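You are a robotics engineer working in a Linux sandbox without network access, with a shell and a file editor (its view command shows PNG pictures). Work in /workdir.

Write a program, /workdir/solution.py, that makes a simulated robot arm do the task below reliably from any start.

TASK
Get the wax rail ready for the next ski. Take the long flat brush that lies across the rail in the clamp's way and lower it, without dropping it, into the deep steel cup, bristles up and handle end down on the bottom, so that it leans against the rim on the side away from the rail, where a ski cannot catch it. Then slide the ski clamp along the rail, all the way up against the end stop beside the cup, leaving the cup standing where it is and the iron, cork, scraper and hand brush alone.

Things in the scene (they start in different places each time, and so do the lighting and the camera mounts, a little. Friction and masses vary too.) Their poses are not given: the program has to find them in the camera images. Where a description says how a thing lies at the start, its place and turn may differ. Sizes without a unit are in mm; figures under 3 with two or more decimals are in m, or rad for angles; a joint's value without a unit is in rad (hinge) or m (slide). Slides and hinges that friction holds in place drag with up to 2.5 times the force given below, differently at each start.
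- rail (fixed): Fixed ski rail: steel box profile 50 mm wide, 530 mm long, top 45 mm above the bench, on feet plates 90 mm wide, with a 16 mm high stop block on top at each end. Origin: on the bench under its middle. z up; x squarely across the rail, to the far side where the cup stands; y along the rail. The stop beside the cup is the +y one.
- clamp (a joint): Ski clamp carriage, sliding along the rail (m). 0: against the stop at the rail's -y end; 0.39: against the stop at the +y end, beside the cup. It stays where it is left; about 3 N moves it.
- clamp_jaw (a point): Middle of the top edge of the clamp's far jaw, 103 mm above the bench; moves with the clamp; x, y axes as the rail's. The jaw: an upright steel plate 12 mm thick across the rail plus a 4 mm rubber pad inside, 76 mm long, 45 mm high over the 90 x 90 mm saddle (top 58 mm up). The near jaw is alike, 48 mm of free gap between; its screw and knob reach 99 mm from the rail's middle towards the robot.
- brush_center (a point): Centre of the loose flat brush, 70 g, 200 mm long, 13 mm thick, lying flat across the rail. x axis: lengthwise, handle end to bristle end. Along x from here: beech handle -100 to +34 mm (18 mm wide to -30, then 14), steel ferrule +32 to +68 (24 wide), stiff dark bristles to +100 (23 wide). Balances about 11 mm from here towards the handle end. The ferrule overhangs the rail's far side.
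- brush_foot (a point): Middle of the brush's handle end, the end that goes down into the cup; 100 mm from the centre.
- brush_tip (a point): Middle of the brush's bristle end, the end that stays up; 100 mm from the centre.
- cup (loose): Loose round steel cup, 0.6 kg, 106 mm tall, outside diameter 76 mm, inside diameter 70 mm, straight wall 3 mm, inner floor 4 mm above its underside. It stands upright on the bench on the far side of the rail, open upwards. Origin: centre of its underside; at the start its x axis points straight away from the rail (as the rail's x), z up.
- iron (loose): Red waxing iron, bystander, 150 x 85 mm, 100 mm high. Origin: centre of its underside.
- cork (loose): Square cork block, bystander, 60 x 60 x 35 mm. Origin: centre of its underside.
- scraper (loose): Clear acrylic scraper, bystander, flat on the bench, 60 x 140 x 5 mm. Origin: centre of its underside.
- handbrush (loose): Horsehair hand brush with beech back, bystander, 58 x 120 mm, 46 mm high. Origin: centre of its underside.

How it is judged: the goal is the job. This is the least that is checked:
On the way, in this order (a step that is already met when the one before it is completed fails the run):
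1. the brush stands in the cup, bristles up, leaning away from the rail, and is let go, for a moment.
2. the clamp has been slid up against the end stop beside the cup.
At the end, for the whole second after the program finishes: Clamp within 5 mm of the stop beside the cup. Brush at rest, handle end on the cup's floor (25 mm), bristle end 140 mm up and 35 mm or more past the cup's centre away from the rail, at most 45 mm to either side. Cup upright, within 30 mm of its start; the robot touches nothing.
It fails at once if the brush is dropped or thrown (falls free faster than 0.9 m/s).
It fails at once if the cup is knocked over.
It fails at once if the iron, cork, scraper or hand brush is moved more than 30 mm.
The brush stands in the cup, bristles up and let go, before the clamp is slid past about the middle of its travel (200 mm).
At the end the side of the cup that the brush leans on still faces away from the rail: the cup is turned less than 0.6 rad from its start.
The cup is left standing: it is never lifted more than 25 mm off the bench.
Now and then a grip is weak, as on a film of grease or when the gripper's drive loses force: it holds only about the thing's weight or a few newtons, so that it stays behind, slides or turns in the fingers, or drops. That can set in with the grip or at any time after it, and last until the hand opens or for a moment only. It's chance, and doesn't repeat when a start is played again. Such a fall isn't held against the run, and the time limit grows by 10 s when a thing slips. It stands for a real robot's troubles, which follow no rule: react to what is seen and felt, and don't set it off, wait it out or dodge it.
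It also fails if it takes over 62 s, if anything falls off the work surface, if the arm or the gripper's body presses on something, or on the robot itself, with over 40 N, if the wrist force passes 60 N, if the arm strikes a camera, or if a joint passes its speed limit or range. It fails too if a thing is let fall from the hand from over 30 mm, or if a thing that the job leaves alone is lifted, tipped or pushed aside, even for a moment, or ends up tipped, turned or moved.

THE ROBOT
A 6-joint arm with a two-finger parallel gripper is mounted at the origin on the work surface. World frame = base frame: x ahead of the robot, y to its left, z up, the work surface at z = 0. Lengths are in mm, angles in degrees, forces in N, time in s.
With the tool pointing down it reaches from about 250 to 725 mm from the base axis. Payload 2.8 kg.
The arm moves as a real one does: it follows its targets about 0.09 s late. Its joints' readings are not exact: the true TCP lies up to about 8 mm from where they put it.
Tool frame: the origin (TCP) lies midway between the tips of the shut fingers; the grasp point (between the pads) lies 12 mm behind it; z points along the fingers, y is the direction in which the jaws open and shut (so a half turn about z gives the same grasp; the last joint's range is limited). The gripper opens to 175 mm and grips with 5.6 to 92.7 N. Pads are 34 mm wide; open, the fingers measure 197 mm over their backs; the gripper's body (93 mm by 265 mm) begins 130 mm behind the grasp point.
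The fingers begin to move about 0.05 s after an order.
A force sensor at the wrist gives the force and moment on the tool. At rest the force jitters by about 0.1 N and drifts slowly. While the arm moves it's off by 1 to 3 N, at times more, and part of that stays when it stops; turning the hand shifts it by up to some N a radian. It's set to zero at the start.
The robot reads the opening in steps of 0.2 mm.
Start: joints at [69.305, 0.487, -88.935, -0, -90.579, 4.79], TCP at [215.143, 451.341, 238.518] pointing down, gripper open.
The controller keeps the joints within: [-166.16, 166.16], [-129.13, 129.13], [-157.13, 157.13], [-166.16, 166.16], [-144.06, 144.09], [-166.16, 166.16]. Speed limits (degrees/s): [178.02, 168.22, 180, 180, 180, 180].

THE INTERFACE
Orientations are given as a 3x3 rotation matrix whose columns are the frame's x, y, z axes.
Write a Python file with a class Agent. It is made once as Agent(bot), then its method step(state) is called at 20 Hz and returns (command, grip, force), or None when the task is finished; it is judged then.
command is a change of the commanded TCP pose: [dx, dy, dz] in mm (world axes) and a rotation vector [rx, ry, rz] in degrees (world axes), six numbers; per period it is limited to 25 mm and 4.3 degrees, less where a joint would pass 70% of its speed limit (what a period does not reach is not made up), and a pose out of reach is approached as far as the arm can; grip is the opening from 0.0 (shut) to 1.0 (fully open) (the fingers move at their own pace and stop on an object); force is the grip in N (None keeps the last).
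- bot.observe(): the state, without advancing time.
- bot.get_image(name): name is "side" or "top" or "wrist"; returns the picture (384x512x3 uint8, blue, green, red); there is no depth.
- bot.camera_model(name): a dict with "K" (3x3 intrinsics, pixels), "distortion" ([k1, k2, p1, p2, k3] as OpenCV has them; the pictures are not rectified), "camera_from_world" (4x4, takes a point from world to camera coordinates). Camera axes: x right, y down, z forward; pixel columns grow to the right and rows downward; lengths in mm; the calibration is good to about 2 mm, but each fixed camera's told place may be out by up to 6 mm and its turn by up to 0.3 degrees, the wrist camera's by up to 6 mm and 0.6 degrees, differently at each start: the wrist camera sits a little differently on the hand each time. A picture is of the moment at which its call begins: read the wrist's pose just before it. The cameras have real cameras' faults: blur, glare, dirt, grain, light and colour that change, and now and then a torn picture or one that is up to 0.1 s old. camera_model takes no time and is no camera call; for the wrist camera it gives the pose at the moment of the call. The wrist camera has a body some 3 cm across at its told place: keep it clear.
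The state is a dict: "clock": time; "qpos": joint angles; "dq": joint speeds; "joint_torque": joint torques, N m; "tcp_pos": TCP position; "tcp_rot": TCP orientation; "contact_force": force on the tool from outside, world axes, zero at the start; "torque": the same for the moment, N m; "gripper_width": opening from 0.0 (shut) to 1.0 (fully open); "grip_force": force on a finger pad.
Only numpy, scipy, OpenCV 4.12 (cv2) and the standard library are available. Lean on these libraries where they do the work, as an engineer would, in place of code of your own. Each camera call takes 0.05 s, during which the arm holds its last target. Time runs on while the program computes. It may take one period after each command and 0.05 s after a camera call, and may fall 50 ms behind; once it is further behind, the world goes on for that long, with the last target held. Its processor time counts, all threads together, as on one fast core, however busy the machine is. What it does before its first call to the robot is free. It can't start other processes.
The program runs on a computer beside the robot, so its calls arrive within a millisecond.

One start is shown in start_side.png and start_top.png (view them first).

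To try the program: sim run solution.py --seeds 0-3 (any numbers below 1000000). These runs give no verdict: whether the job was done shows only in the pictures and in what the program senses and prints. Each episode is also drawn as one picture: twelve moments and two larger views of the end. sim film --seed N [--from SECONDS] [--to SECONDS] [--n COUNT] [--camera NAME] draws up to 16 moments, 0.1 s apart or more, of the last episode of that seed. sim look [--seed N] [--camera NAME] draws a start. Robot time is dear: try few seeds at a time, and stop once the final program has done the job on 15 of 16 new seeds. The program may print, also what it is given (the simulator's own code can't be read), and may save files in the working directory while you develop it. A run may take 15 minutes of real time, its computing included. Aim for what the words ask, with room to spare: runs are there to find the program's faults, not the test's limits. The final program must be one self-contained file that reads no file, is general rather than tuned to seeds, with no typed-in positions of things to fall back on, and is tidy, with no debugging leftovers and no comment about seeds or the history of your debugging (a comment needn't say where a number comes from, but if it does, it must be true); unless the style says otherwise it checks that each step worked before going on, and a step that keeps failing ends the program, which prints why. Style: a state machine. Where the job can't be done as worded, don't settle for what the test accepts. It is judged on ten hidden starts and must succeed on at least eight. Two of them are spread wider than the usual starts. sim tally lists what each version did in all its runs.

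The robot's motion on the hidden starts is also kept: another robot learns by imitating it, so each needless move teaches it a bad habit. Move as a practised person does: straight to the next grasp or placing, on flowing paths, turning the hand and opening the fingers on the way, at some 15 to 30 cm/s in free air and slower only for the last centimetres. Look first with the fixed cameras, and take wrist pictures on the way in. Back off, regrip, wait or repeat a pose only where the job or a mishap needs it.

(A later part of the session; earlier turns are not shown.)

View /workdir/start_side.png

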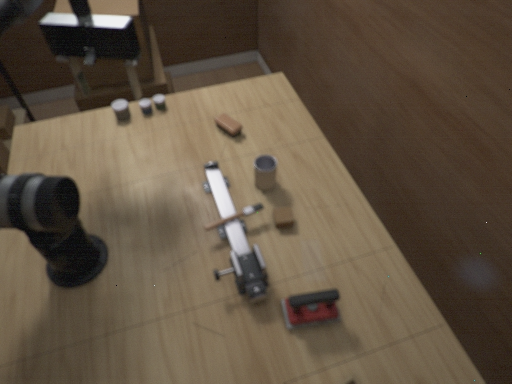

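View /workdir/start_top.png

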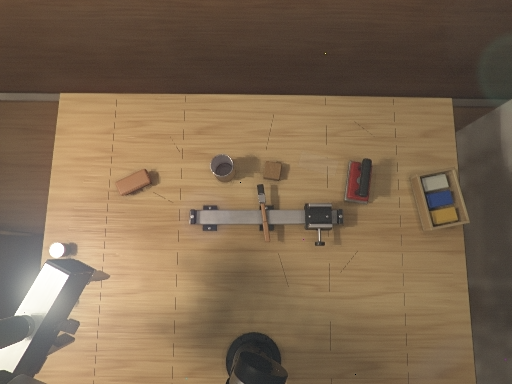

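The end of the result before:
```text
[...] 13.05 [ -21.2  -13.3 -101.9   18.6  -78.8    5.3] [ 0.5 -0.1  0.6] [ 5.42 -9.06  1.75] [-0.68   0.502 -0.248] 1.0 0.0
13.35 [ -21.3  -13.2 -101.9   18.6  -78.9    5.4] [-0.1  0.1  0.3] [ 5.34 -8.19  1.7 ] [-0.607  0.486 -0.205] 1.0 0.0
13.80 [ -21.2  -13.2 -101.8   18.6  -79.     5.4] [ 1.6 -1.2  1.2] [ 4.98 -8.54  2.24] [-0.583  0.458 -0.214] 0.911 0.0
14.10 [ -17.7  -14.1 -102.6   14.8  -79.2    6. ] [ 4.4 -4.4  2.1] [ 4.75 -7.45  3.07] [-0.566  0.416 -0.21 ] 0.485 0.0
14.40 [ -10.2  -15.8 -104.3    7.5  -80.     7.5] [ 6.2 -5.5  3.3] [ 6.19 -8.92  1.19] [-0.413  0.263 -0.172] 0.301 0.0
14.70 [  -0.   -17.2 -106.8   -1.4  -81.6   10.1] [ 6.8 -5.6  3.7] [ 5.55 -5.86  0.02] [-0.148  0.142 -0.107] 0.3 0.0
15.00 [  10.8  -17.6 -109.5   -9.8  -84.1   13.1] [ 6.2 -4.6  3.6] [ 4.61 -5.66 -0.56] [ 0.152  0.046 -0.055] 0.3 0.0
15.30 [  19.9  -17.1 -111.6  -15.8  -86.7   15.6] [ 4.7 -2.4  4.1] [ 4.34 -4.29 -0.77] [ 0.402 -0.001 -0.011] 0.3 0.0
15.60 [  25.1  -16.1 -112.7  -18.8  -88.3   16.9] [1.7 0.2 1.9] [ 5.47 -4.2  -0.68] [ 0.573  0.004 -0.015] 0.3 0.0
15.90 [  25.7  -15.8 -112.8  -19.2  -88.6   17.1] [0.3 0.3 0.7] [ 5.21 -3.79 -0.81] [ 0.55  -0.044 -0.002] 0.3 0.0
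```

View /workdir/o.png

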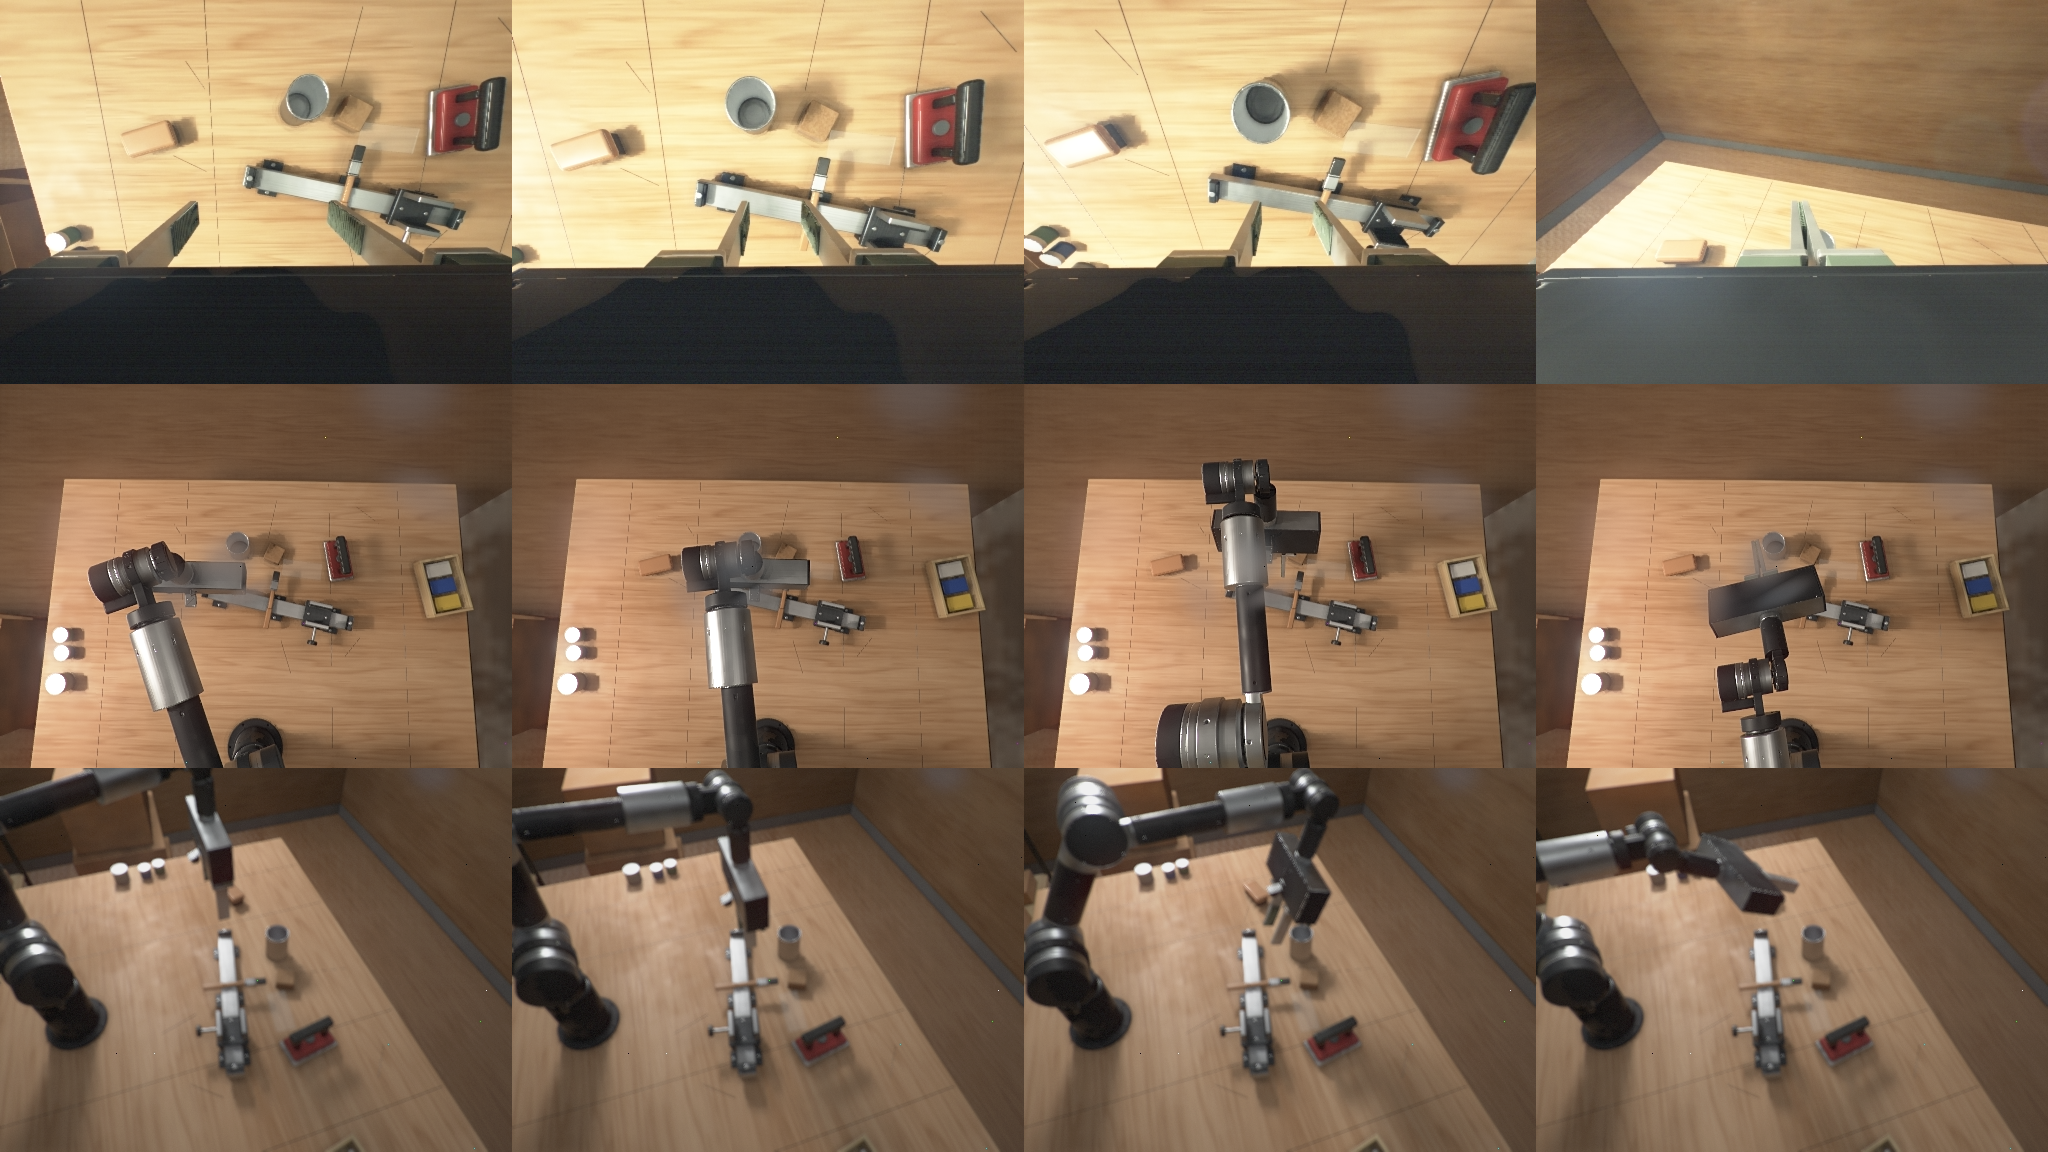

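```bash
cd /workdir; cat > fit.py <<'E'
import pickle,numpy as np,cv2
from scipy.spatial.transform import Rotation as Ro
from scipy.optimize import least_squares
np.set_printoptions(precision=3,suppress=True,linewidth=200)
L,im=pickle.load(open('log/kin.pkl','rb'))
Q=np.radians([l[0]['qpos'] for l in L]);P=np.array([l[0]['tcp_pos'] for l in L]);R=np.array([l[0]['tcp_rot'] for l in L])
import itertools
E3=np.eye(3)
def chain(s):
    ax=[E3[2],E3[1],E3[1],E3[2],E3[1],E3[2]]
    Rs=[];C=np.tile(E3,(len(Q),1,1))
    for i in range(6):
        C=C@Ro.from_rotvec(np.outer(Q[:,i]*s[i],ax[i])).as_matrix();Rs.append(C)
    return Rs
best=min(itertools.product([1,-1],repeat=6),key=lambda s:np.std(chain(s)[-1].transpose(0,2,1)@R,0).sum())
Rs=chain(best);M=Rs[-1].transpose(0,2,1)@R;print(best,M.mean(0),M.std(0).max())
A=np.concatenate([np.tile(E3[:,2:],(len(Q),1,1)),Rs[0][:,:,:2],Rs[1][:,:,[0,2]],Rs[2][:,:,[0,2]],Rs[3][:,:,:2],Rs[4][:,:,[0,2]],Rs[5][:,:,:2]],2).reshape(-1,13)
x=np.linalg.lstsq(A,P.ravel(),rcond=None)[0];print(x,np.abs(A@x-P.ravel()).max())
E
python3 fit.py; python3 -c "
import pickle,cv2,numpy as np
L,im=pickle.load(open('log/kin.pkl','rb'))
a=cv2.resize(im[1]['wrist'][1][60:290,130:450],None,fx=3,fy=3,interpolation=cv2.INTER_CUBIC)
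b=cv2.resize(im[2]['side'][1][0:230,150:400],None,fx=3,fy=3,interpolation=cv2.INTER_CUBIC)
cv2.imwrite('o.png',np.hstack([a,b]))"
```

View /workdir/o.png

View /workdir/pics/film_17_0.png

```text
(1, 1, -1, 1, -1, 1) [[-1. -0. -0.]
 [ 0. -1.  0.]
 [-0.  0.  1.]] 2.489015976690337e-16
[289.03   0.     8.68   0.   351.39   0.   495.29   0.   -50.44   0.   406.89  -0.    -0.  ] 2.1298518504409003e-12
```

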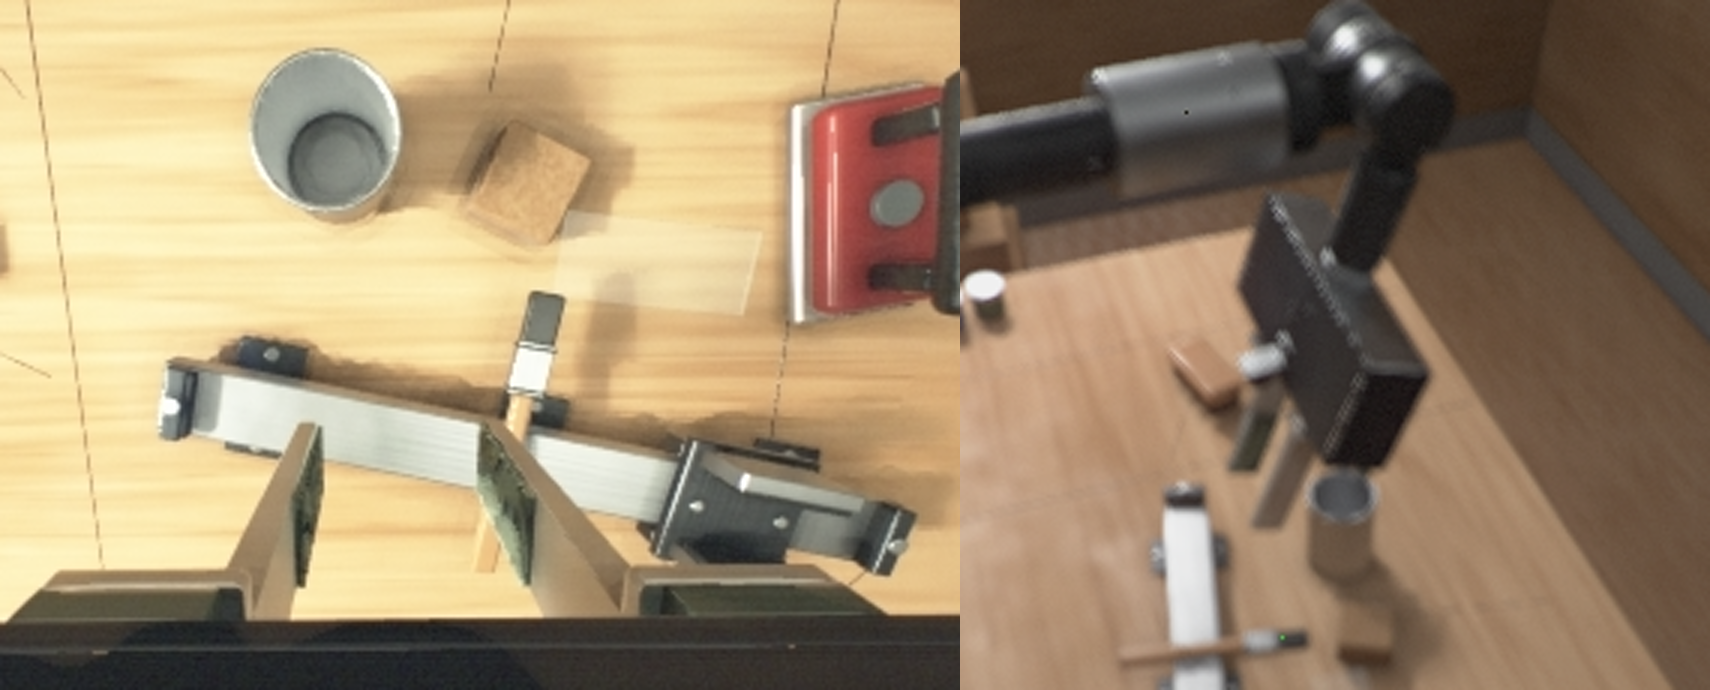

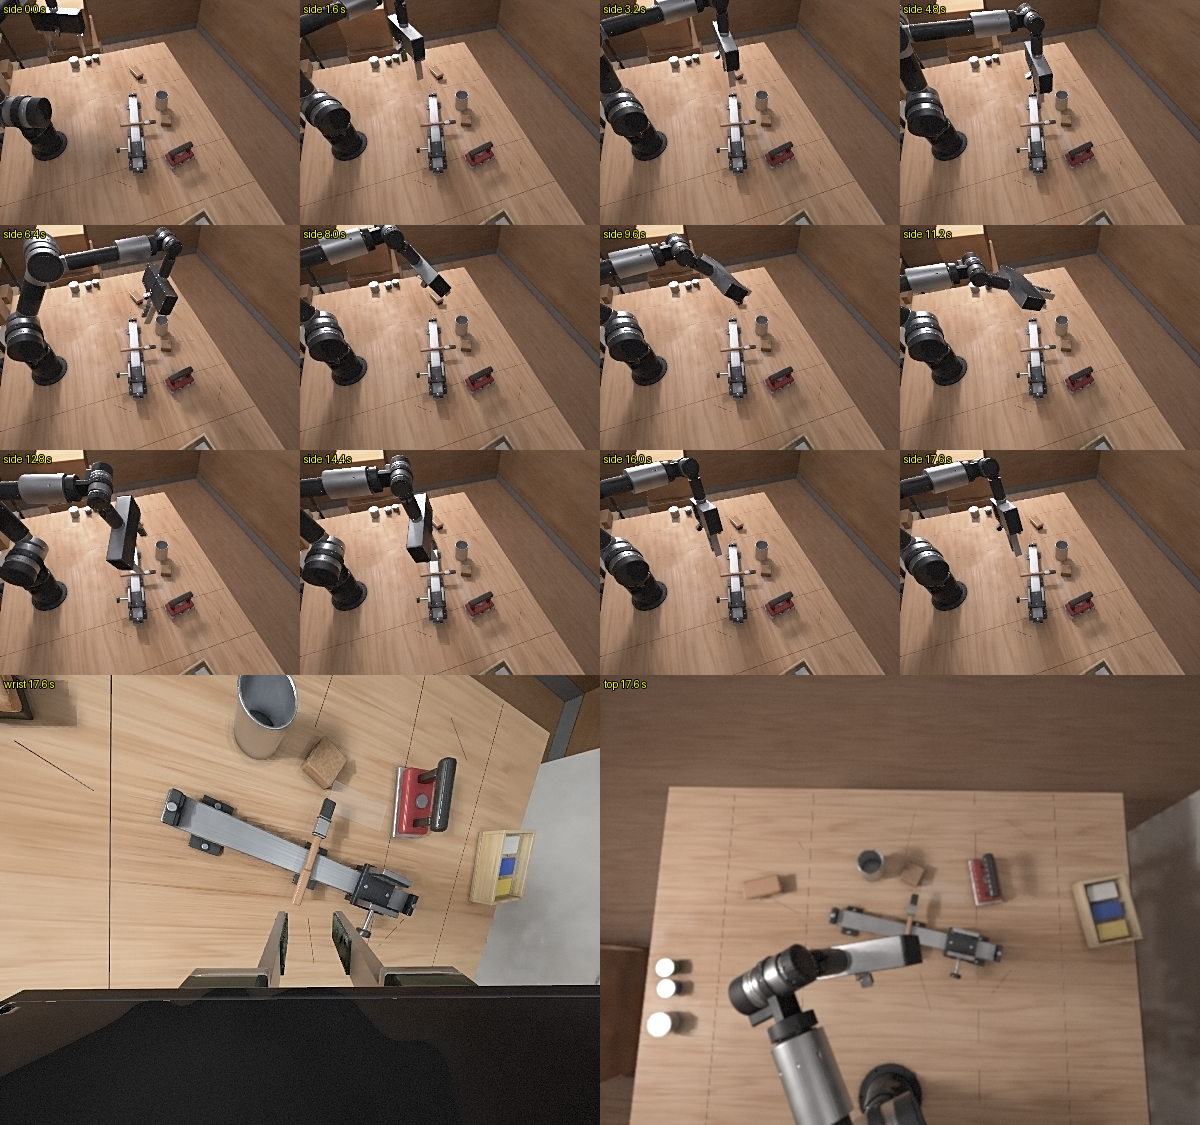

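```bash
cd /workdir; mkdir -p src; cat > src/vis0.py <<'E'
import numpy as np, cv2
from scipy.spatial.transform import Rotation
def frame(pose):
    pose=np.asarray(pose,float)
    y,p=np.radians(pose[...,3]),np.radians(pose[...,4])
    cy,sy,cp,sp=np.cos(y),np.sin(y),np.cos(p),np.sin(p)
    return np.stack([cy*cp,-sy,-cy*sp,sy*cp,cy,-sy*sp,sp,0*y,cp],-1).reshape(y.shape+(3,3))
class View:
    def __init__(s,img,m):
        s.img=img;s.K=m['K'];s.d=np.array(m['distortion']);s.T=np.array(m['camera_from_world'])
        f=np.log(cv2.GaussianBlur(img.astype('f'),(0,0),.6)+12)
        s.f=cv2.transform(f,np.float32([[1/3,1/3,1/3],[1,0,-1]]))
    def project(s,P):
        Q=(P@s.T[:3,:3].T+s.T[:3,3]).astype('f');x=Q[...,0]/Q[...,2];y=Q[...,1]/Q[...,2]
        k1,k2,p1,p2,k3=s.d;r=x*x+y*y;f=1+r*(k1+r*(k2+r*k3))
        return (s.K[0,0]*x*f+s.K[0,2]).astype('f'),(s.K[1,1]*y*f+s.K[1,2]).astype('f')
    def sample(s,P): return cv2.remap(s.f,*s.project(P),cv2.INTER_LINEAR,borderMode=cv2.BORDER_REPLICATE)
E
cat > t1.py <<'E'
import sys;sys.path.insert(0,'src')
from vis0 import *
import pickle,glob
D=[pickle.load(open(f,'rb')) for f in sorted(glob.glob('data/s*.pkl'))]
X,Y=np.meshgrid(np.arange(780,260,-2.),np.arange(400,-400,-2.),indexing='ij')
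P=np.dstack([X,Y,X*0+45]);o=[]
for i in [0,4,6,9,11,12,13,5]:
    f=View(D[i]['top'],D[i]['top_m']).sample(P)
    f=f-np.median(f.reshape(-1,2),0)
    o.append(np.hstack([128+f[...,0]*100,80+f[...,1]*200]))
cv2.imwrite('o.png',np.vstack([np.hstack(o[i*2:i*2+2]) for i in range(4)]).clip(0,255))
L,im=pickle.load(open('log/kin.pkl','rb'))
X,Y=np.meshgrid(np.arange(760,400,-.5),np.arange(250,-370,-.5),indexing='ij')
P=np.dstack([X,Y,X*0+45])
cv2.imwrite('o2.png',np.vstack([cv2.remap(im[k]['wrist'][1],*View(im[k]['wrist'][1],im[k]['wrist'][0]).project(P),cv2.INTER_CUBIC) for k in [1,6]]))
E
python3 t1.py
```

View /workdir/o.png

View /workdir/o2.png

```text
[ WARN:0@1.335] global loadsave.cpp:1063 imwrite_ Unsupported depth image for selected encoder is fallbacked to CV_8U.
```

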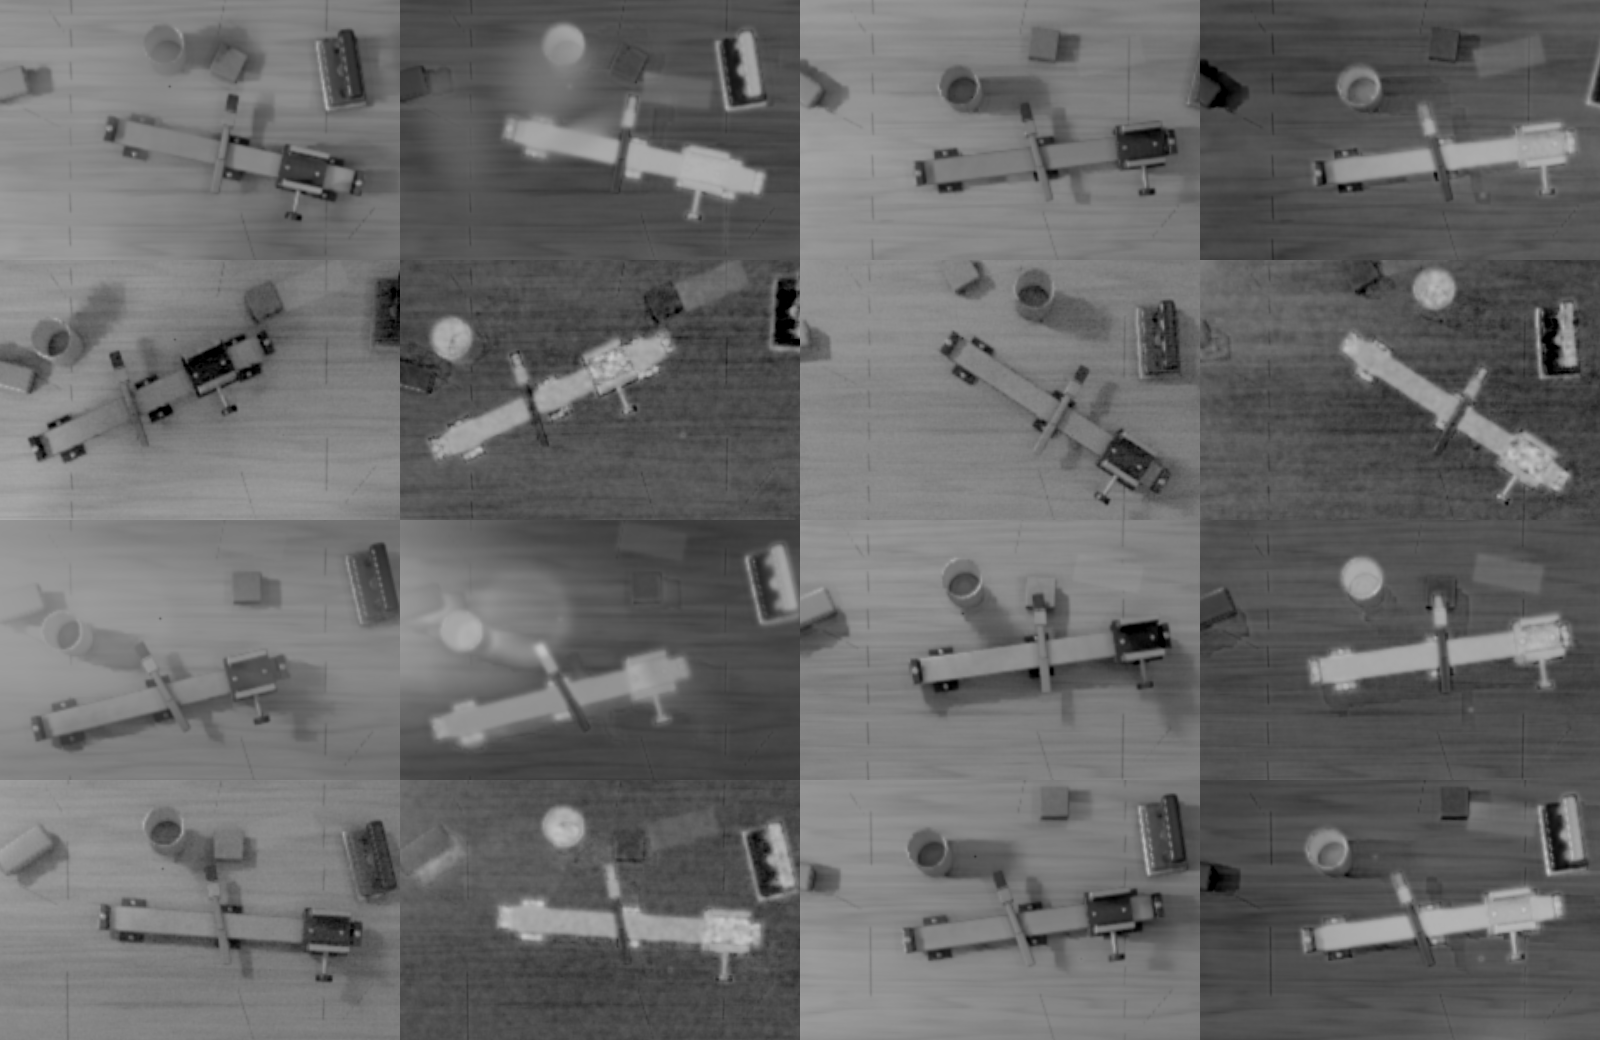

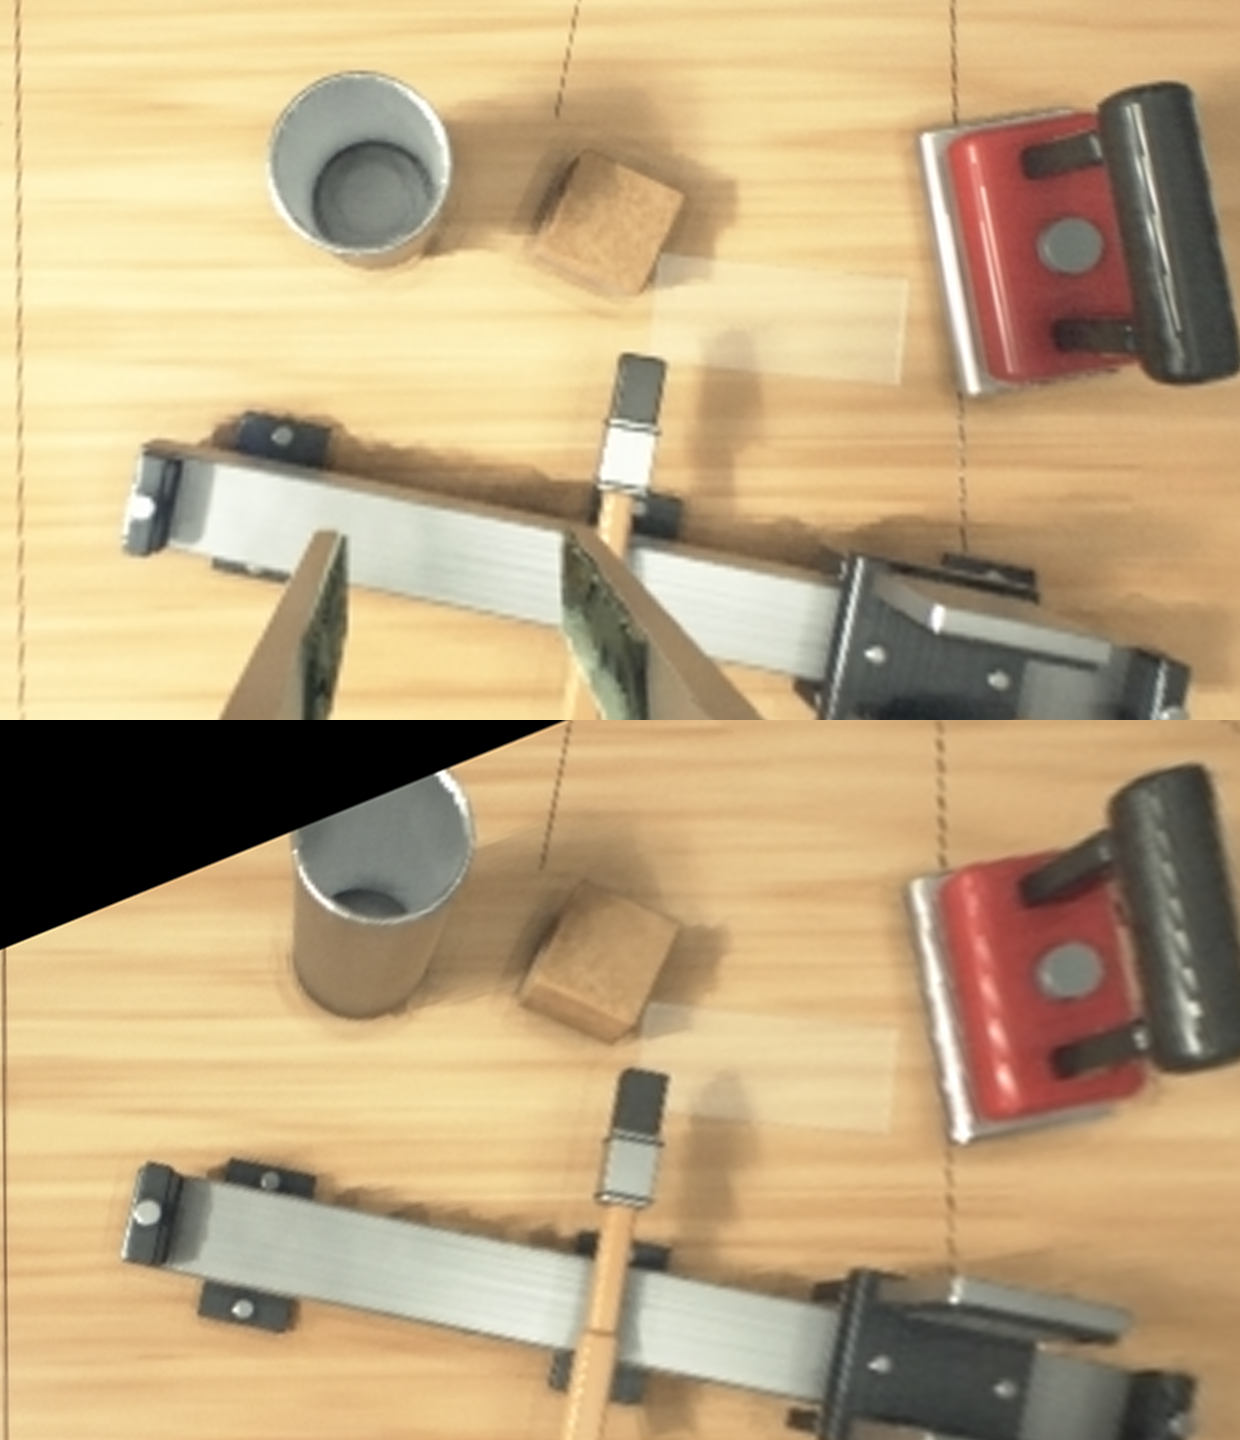

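```bash
cd /workdir; cat > src/a_vision.py <<'E'
import numpy as np
import cv2
from scipy.spatial.transform import Rotation

# ---------------------------------------------------------------- geometry
# A pose is [x, y, z, yaw, pitch] in mm and degrees; pitch raises the x axis.

UP = np.array([0.0, 0.0, 1.0])
RAIL_TOP, JAW_TOP, JAW_X, JAW_HALF = 45.0, 103.0, 32.0, 38.0
CLAMP_END = 195.0                       # clamp centre at either stop, along the rail
CUP_TOP, CUP_FLOOR, CUP_RADIUS = 106.0, 4.0, 38.0
BRUSH_HALF, BRUSH_THICK, FERRULE_X, FERRULE_WIDTH = 100.0, 13.0, 50.0, 24.0
FULL_OPENING, FINGER_THICK, PAD_HALF = 175.0, 11.0, 17.0


def axes(pose):
    """Rotation matrix of a pose, or of each in an array of poses."""
    yaw, pitch = np.radians(np.moveaxis(np.asarray(pose, float)[..., 3:5], -1, 0))
    cy, sy, cp, sp = np.cos(yaw), np.sin(yaw), np.cos(pitch), np.sin(pitch)
    rows = [cy * cp, -sy, -cy * sp, sy * cp, cy, -sy * sp, sp, 0 * yaw, cp]
    return np.stack(rows, -1).reshape(yaw.shape + (3, 3))


def to_world(pose, point):
    return pose[..., :3] + axes(pose) @ np.asarray(point, float)


def to_local(pose, point):
    return (point - pose[:3]) @ axes(pose)


def wrap(angle):
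    return (angle + 180.0) % 360.0 - 180.0


# ------------------------------------------------------------------ vision

class View:
    """A picture as two channels, log brightness and log blue/red (high on steel, low on wood)."""

    def __init__(self, image, model):
        self.K, self.distortion = np.array(model["K"]), np.array(model["distortion"])
        self.T = np.array(model["camera_from_world"], float)
        logs = cv2.log(cv2.GaussianBlur(image, (0, 0), 0.7).astype(np.float32) + 12)
        self.channels = cv2.transform(logs, np.float32([[1 / 3, 1 / 3, 1 / 3], [1, 0, -1]]))

    @property
    def centre(self):
        return -self.T[:3, 3] @ self.T[:3, :3]

    def project(self, points):
        T = self.T.astype(np.float32)
        p = points.astype(np.float32) @ T[:3, :3].T + T[:3, 3]
        depth = np.maximum(p[..., 2], 20)
        x, y = p[..., 0] / depth, p[..., 1] / depth
        k1, k2, _, _, k3 = self.distortion.tolist()
        r2 = np.minimum(x * x + y * y, 1)
        gain = 1 + r2 * (k1 + r2 * (k2 + r2 * k3))
        (fx, _, cx), (_, fy, cy), _ = self.K.tolist()
        return fx * gain * x + cx, fy * gain * y + cy

    def sample(self, points):
        """Both channels at a 2-D array of world points; NaN where the camera cannot see."""
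        return cv2.remap(self.channels, *self.project(points), cv2.INTER_LINEAR,
                         borderValue=(np.nan, np.nan))

    def hide(self, corners):
        """Blank out a convex body given by its corners in the world."""
        hull = cv2.convexHull(np.int32(np.stack(self.project(corners), -1)))
        cv2.fillConvexPoly(self.channels, hull, (np.nan, np.nan))


STEEL, DARK, BLACK, WOOD = (0, 1), (-0.6, 0), (-0.5, 0.5), (0, -1)


class Outline:
    """Edge points of a thing, each with its outward direction and the contrast expected across it."""

    def __init__(self, *edges):
        self.points, self.normals, self.contrast = (
            np.concatenate(part).astype(np.float32) for part in zip(*edges))

    def score(self, views, poses, reach=2.5):
        """How well each pose fits, from 0 (nothing there) to 1, averaged over the views."""
        poses = np.atleast_2d(poses)
        probes = np.concatenate([self.points - reach * self.normals, self.points + reach * self.normals])
        world = probes @ axes(poses).transpose(0, 2, 1).astype(np.float32) + np.float32(poses[:, None, :3])
        total = 0.0
        for view in views:
            inside, outside = np.split(view.sample(world), 2, axis=1)
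            step = np.einsum("pec,ec->pe", inside - outside, self.contrast)
            total += np.nansum(step / (np.abs(step) + 0.2), axis=1)
        return total / (len(views) * len(self.points))

    def fit(self, views, pose, spread, rounds=6, count=120):
        """Cross-entropy search around a pose; `spread` holds one row per direction that is free."""
        rng = np.random.default_rng(0)
        spread = np.diag(spread) if np.ndim(spread) == 1 else np.asarray(spread)
        for scale in 0.6 ** np.arange(rounds):
            poses = pose + scale * rng.standard_normal((count, len(spread))) @ spread
            scores = self.score(views, poses, reach=2.5 + 3 * scale)
            pose = poses[np.argsort(scores)[-count // 20:]].mean(axis=0)
        return pose, self.score(views, pose)[0]

    def scan(self, view, z, yaws, allowed=None, keep=4):
        """The best few level poses at height z anywhere in the arm's reach, by template matching."""
        cell = 4.0
        xs, ys = np.arange(150, 850, cell), np.arange(-560, 560, cell)
        grid = np.stack(np.meshgrid(xs, ys, indexing="ij"), -1)
        plan = view.sample(np.dstack([grid, np.full(grid.shape[:2], z + self.points[:, 2].mean())]))
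        seen = np.float32(np.isfinite(plan))
        plan = np.nan_to_num(plan)
        local = cv2.blur(plan, (25, 25)) / (cv2.blur(seen, (25, 25)) + 1e-3)
        plan = cv2.GaussianBlur(seen * np.tanh((plan - local) / np.float32([0.8, 0.4])), (0, 0), 0.8)
        half = int(np.linalg.norm(self.points[:, :2], axis=1).max() / cell) + 4
        best, best_yaw = np.full(grid.shape[:2], -np.inf), np.zeros(grid.shape[:2])
        for yaw in yaws:
            kernel = np.zeros((2 * half + 1, 2 * half + 1, 2), np.float32)
            for sign in (1, -1):
                spots = (self.points - sign * 6 * self.normals) @ axes([0, 0, 0, yaw, 0]).T
                i, j = np.rint(spots[:, :2] / cell).astype(int).T + half
                np.add.at(kernel, (i, j), sign * self.contrast)
            match = sum(cv2.filter2D(plan[..., c], -1, kernel[..., c], borderType=cv2.BORDER_CONSTANT)
                        for c in (0, 1))
            best_yaw[match > best] = yaw
            best = np.maximum(best, match)
        poses = np.dstack([grid, np.full_like(best, z), best_yaw, np.zeros_like(best)])
        peaks = best == cv2.dilate(best, np.ones((7, 7)))
        if allowed:
            peaks &= allowed(poses)
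        return poses[peaks][np.argsort(-best[peaks])[:keep]]

    def best_fit(self, views, guesses, spread):
        fits = [self.fit(views, guess, spread) for guess in guesses]
        return max(fits, key=lambda fit: fit[1], default=(None, 0.0))


def edge(start, end, normal, contrast, count):
    along = (np.arange(count)[:, None] + 0.5) / count
    points = np.add(start, along * np.subtract(end, start))
    return points, np.tile(normal, (count, 1)), np.tile(contrast, (count, 1))


def sides(x0, x1, half_width, z, contrast, count):
    """The two edges that run along x."""
    return [edge((x0, s * half_width, z), (x1, s * half_width, z), (0, s, 0), contrast, count) for s in (1, -1)]


def flanks(y0, y1, half_width, z, contrast, count):
    """The two edges that run along y."""
    return [edge((s * half_width, y0, z), (s * half_width, y1, z), (s, 0, 0), contrast, count) for s in (1, -1)]


def ring(radius, z, contrast, count):
    angle = np.arange(count) * 2 * np.pi / count
    normals = np.stack([np.cos(angle), np.sin(angle), 0 * angle], -1)
    return radius * normals + z * UP, normals, np.tile(contrast, (count, 1))


RAIL = Outline(*flanks(-240, 240, 25, RAIL_TOP, STEEL, 20),
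               *sides(-22, 22, 265, 61, BLACK, 7),
               *flanks(245, 263, 25, 61, BLACK, 2), *flanks(-263, -245, 25, 61, BLACK, 2))
CLAMP = Outline(*sides(-20, 20, 45, 58, DARK, 6), *sides(28, 44, 45, 58, BLACK, 2), *sides(-44, -28, 45, 58, BLACK, 2),
                *sides(-97, -89, 16, 80, BLACK, 2))
CUP = Outline(ring(CUP_RADIUS, CUP_TOP, STEEL, 36))
BRUSH = Outline(*sides(70, 98, 11.5, 3, BLACK, 5), *sides(34, 66, 12, 6, STEEL, 5),
                *sides(-30, 30, 7, 5, WOOD, 7), *sides(-98, -30, 9, 5, (-0.3, -1), 7),
                edge((100, -9, 3), (100, 9, 3), (1, 0, 0), BLACK, 4),
                edge((68, -9, 6), (68, 9, 6), (-1, 0, 0), DARK, 4),
                edge((32, -9, 6), (32, 9, 6), (-1, 0, 0), STEEL, 4))


def along(pose, axis, length):
    """A search direction for Outline.fit: along one of the pose's own axes."""
    return np.r_[length * axes(pose)[:, axis], 0, 0]


def find_clamp(views, rail):
    """Where the clamp is along the rail, and the score of that place."""
    places = np.arange(-CLAMP_END - 4, CLAMP_END + 5)
    scores = CLAMP.score(views, rail + np.outer(places, along(rail, 1, 1)), reach=4)
    return places[scores.argmax()], scores.max()


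def survey(top):
    """Rail, clamp, cup and brush from the overhead picture, each with its score."""
    rail, rail_score = RAIL.best_fit([top], RAIL.scan(top, 0, np.arange(-72, 73, 4), keep=3), [8, 8, 0, 2, 0])

    def beyond_rail(poses):
        x, y, _ = np.moveaxis(to_local(rail, poses[..., :3]), -1, 0)
        return (x > 70) & (x < 350) & (y > -100) & (y < 400)

    def across_rail(poses):
        x, y, _ = np.moveaxis(to_local(rail, poses[..., :3]), -1, 0)
        return (np.abs(x) < 60) & (np.abs(y) < 240)

    cups = CUP.scan(top, 0, [0], beyond_rail)
    brushes = BRUSH.scan(top, RAIL_TOP + BRUSH_THICK / 2, rail[3] + np.arange(-42, 43, 6), across_rail)
    return {"rail": (rail, rail_score), "clamp": find_clamp([top], rail),
            "cup": CUP.best_fit([top], cups, [4, 4, 0, 0, 0]),
            "brush": BRUSH.best_fit([top], brushes, [5, 5, 0, 4, 0])}
E
cat > t2.py <<'E'
import sys,time;sys.path.insert(0,'src')
from a_vision import *
import pickle,glob
cv2.setNumThreads(1)
np.set_printoptions(precision=1,suppress=True,linewidth=200)
def draw(im,v,O,pose,k,col=(0,255,0)):
    u,w=v.project(O.points@axes(pose).T+pose[:3])
    for a,b in zip(u,w): cv2.circle(im,(int((a+.5)*k),int((b+.5)*k)),1,col,-1)
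if __name__=='__main__':
  D=[pickle.load(open(f,'rb')) for f in sorted(glob.glob('data/s*.pkl'))];o=[]
  for d in D:
    t=time.process_time();v=View(d['top'],d['top_m']);r=survey(v);t=time.process_time()-t
    rail=r['rail'][0]
    print('%.2f'%t,rail[[0,1,3]],r['clamp'][0],r['cup'][0][:2],to_local(rail,r['cup'][0][:3])[:2],to_local(rail,r['brush'][0][:3])[:2],round(r['brush'][0][3]-rail[3]),[round(float(x[1]),2) for x in r.values()])
    im=cv2.resize(d['top'],None,fx=2.5,fy=2.5,interpolation=cv2.INTER_CUBIC)
    draw(im,v,RAIL,rail,2.5);draw(im,v,CLAMP,rail+along(rail,1,r['clamp'][0]),2.5,(0,0,255));draw(im,v,CUP,r['cup'][0],2.5);draw(im,v,BRUSH,r['brush'][0],2.5,(255,0,0))
    u,w=v.project(rail[None,:3]);u=int(u[0]*2.5);w=int(w[0]*2.5)
    o.append(im[w-220:w+140,u-240:u+240])
  cv2.imwrite('o.png',np.vstack([np.hstack(o[i*4:i*4+4]) for i in range(4)]))
E
python3 t2.py
```

View /workdir/o.png

```text
0.65 [468.9 -67.7 -12.3] -138.0 [675.1  67.3] [172.8 175.7] [17.7 22.6] 3 [0.31, 0.41, 0.31, 0.4]
0.66 [460.   59.3 -15.2] -167.0 [650.9 190.9] [149.7 177.1] [13.4 42.1] 4 [0.33, 0.48, 0.37, 0.37]
0.66 [481.5 -43.9  -6.9] -154.0 [663.5  92.8] [164.4 157.4] [15.4 -5.7] -6 [0.34, 0.4, 0.46, 0.41]
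0.65 [482.3 -35.3   1. ] -182.0 [653.2 139. ] [173.9 171.3] [12.4 14.6] -14 [0.31, 0.47, 0.4, 0.39]
0.64 [464.3 -86.    7. ] -191.0 [596.3  76.9] [150.9 145.5] [12.9 10.6] 10 [0.34, 0.34, 0.36, 0.36]
0.61 [493.2 -61.1   7.8] -156.0 [628.6 136.9] [161.  177.9] [13.1 29.7] 15 [0.36, 0.38, 0.37, 0.38]
0.60 [509.   94.7  24.6] -124.0 [610.  280.8] [169.3 127.2] [10.1 44.6] -6 [0.34, 0.5, 0.44, 0.46]
0.60 [551.6  36.2  11.6] -175.0 [679.5 204.5] [159.1 139.1] [ 19.9 -18.7] 12 [0.37, 0.51, 0.42, 0.4]
0.60 [445.3 114.6   1.7] -134.0 [601.2 258.2] [160.1 138.9] [10.9 13.6] -12 [0.36, 0.45, 0.43, 0.42]
0.62 [ 470.3 -117.3  -33. ] -158.0 [704.8 -65.4] [168.5 171.1] [7.5 0.7] 5 [0.36, 0.48, 0.45, 0.43]
0.60 [491.5 -61.6  -1.9] -164.0 [668.5 104.5] [171.4 171.9] [ 8.9 23.5] -1 [0.33, 0.38, 0.49, 0.45]
0.62 [427.1  73.9  14.2] -178.0 [549.9 262.1] [165.1 152.4] [18.4 -5.1] 16 [0.25, 0.34, 0.25, 0.36]
0.62 [512.8 -84.1   8. ] -192.0 [649.8  71.8] [157.4 135.4] [20.7 -5.1] -1 [0.38, 0.35, 0.45, 0.41]
0.60 [489.3 -66.   -3.6] -180.0 [672.4  68.7] [174.4 145.8] [19.4 29.9] 15 [0.32, 0.32, 0.43, 0.39]
0.58 [510.7 -62.    7.2] -152.0 [651.9 124.3] [163.4 167.2] [13.5 28.9] 1 [0.31, 0.43, 0.43, 0.41]
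0.63 [532.5   0.6  13.3] -155.0 [662.8 210.3] [175.  174.2] [10.6 28.3] 1 [0.35, 0.47, 0.43, 0.4]
```

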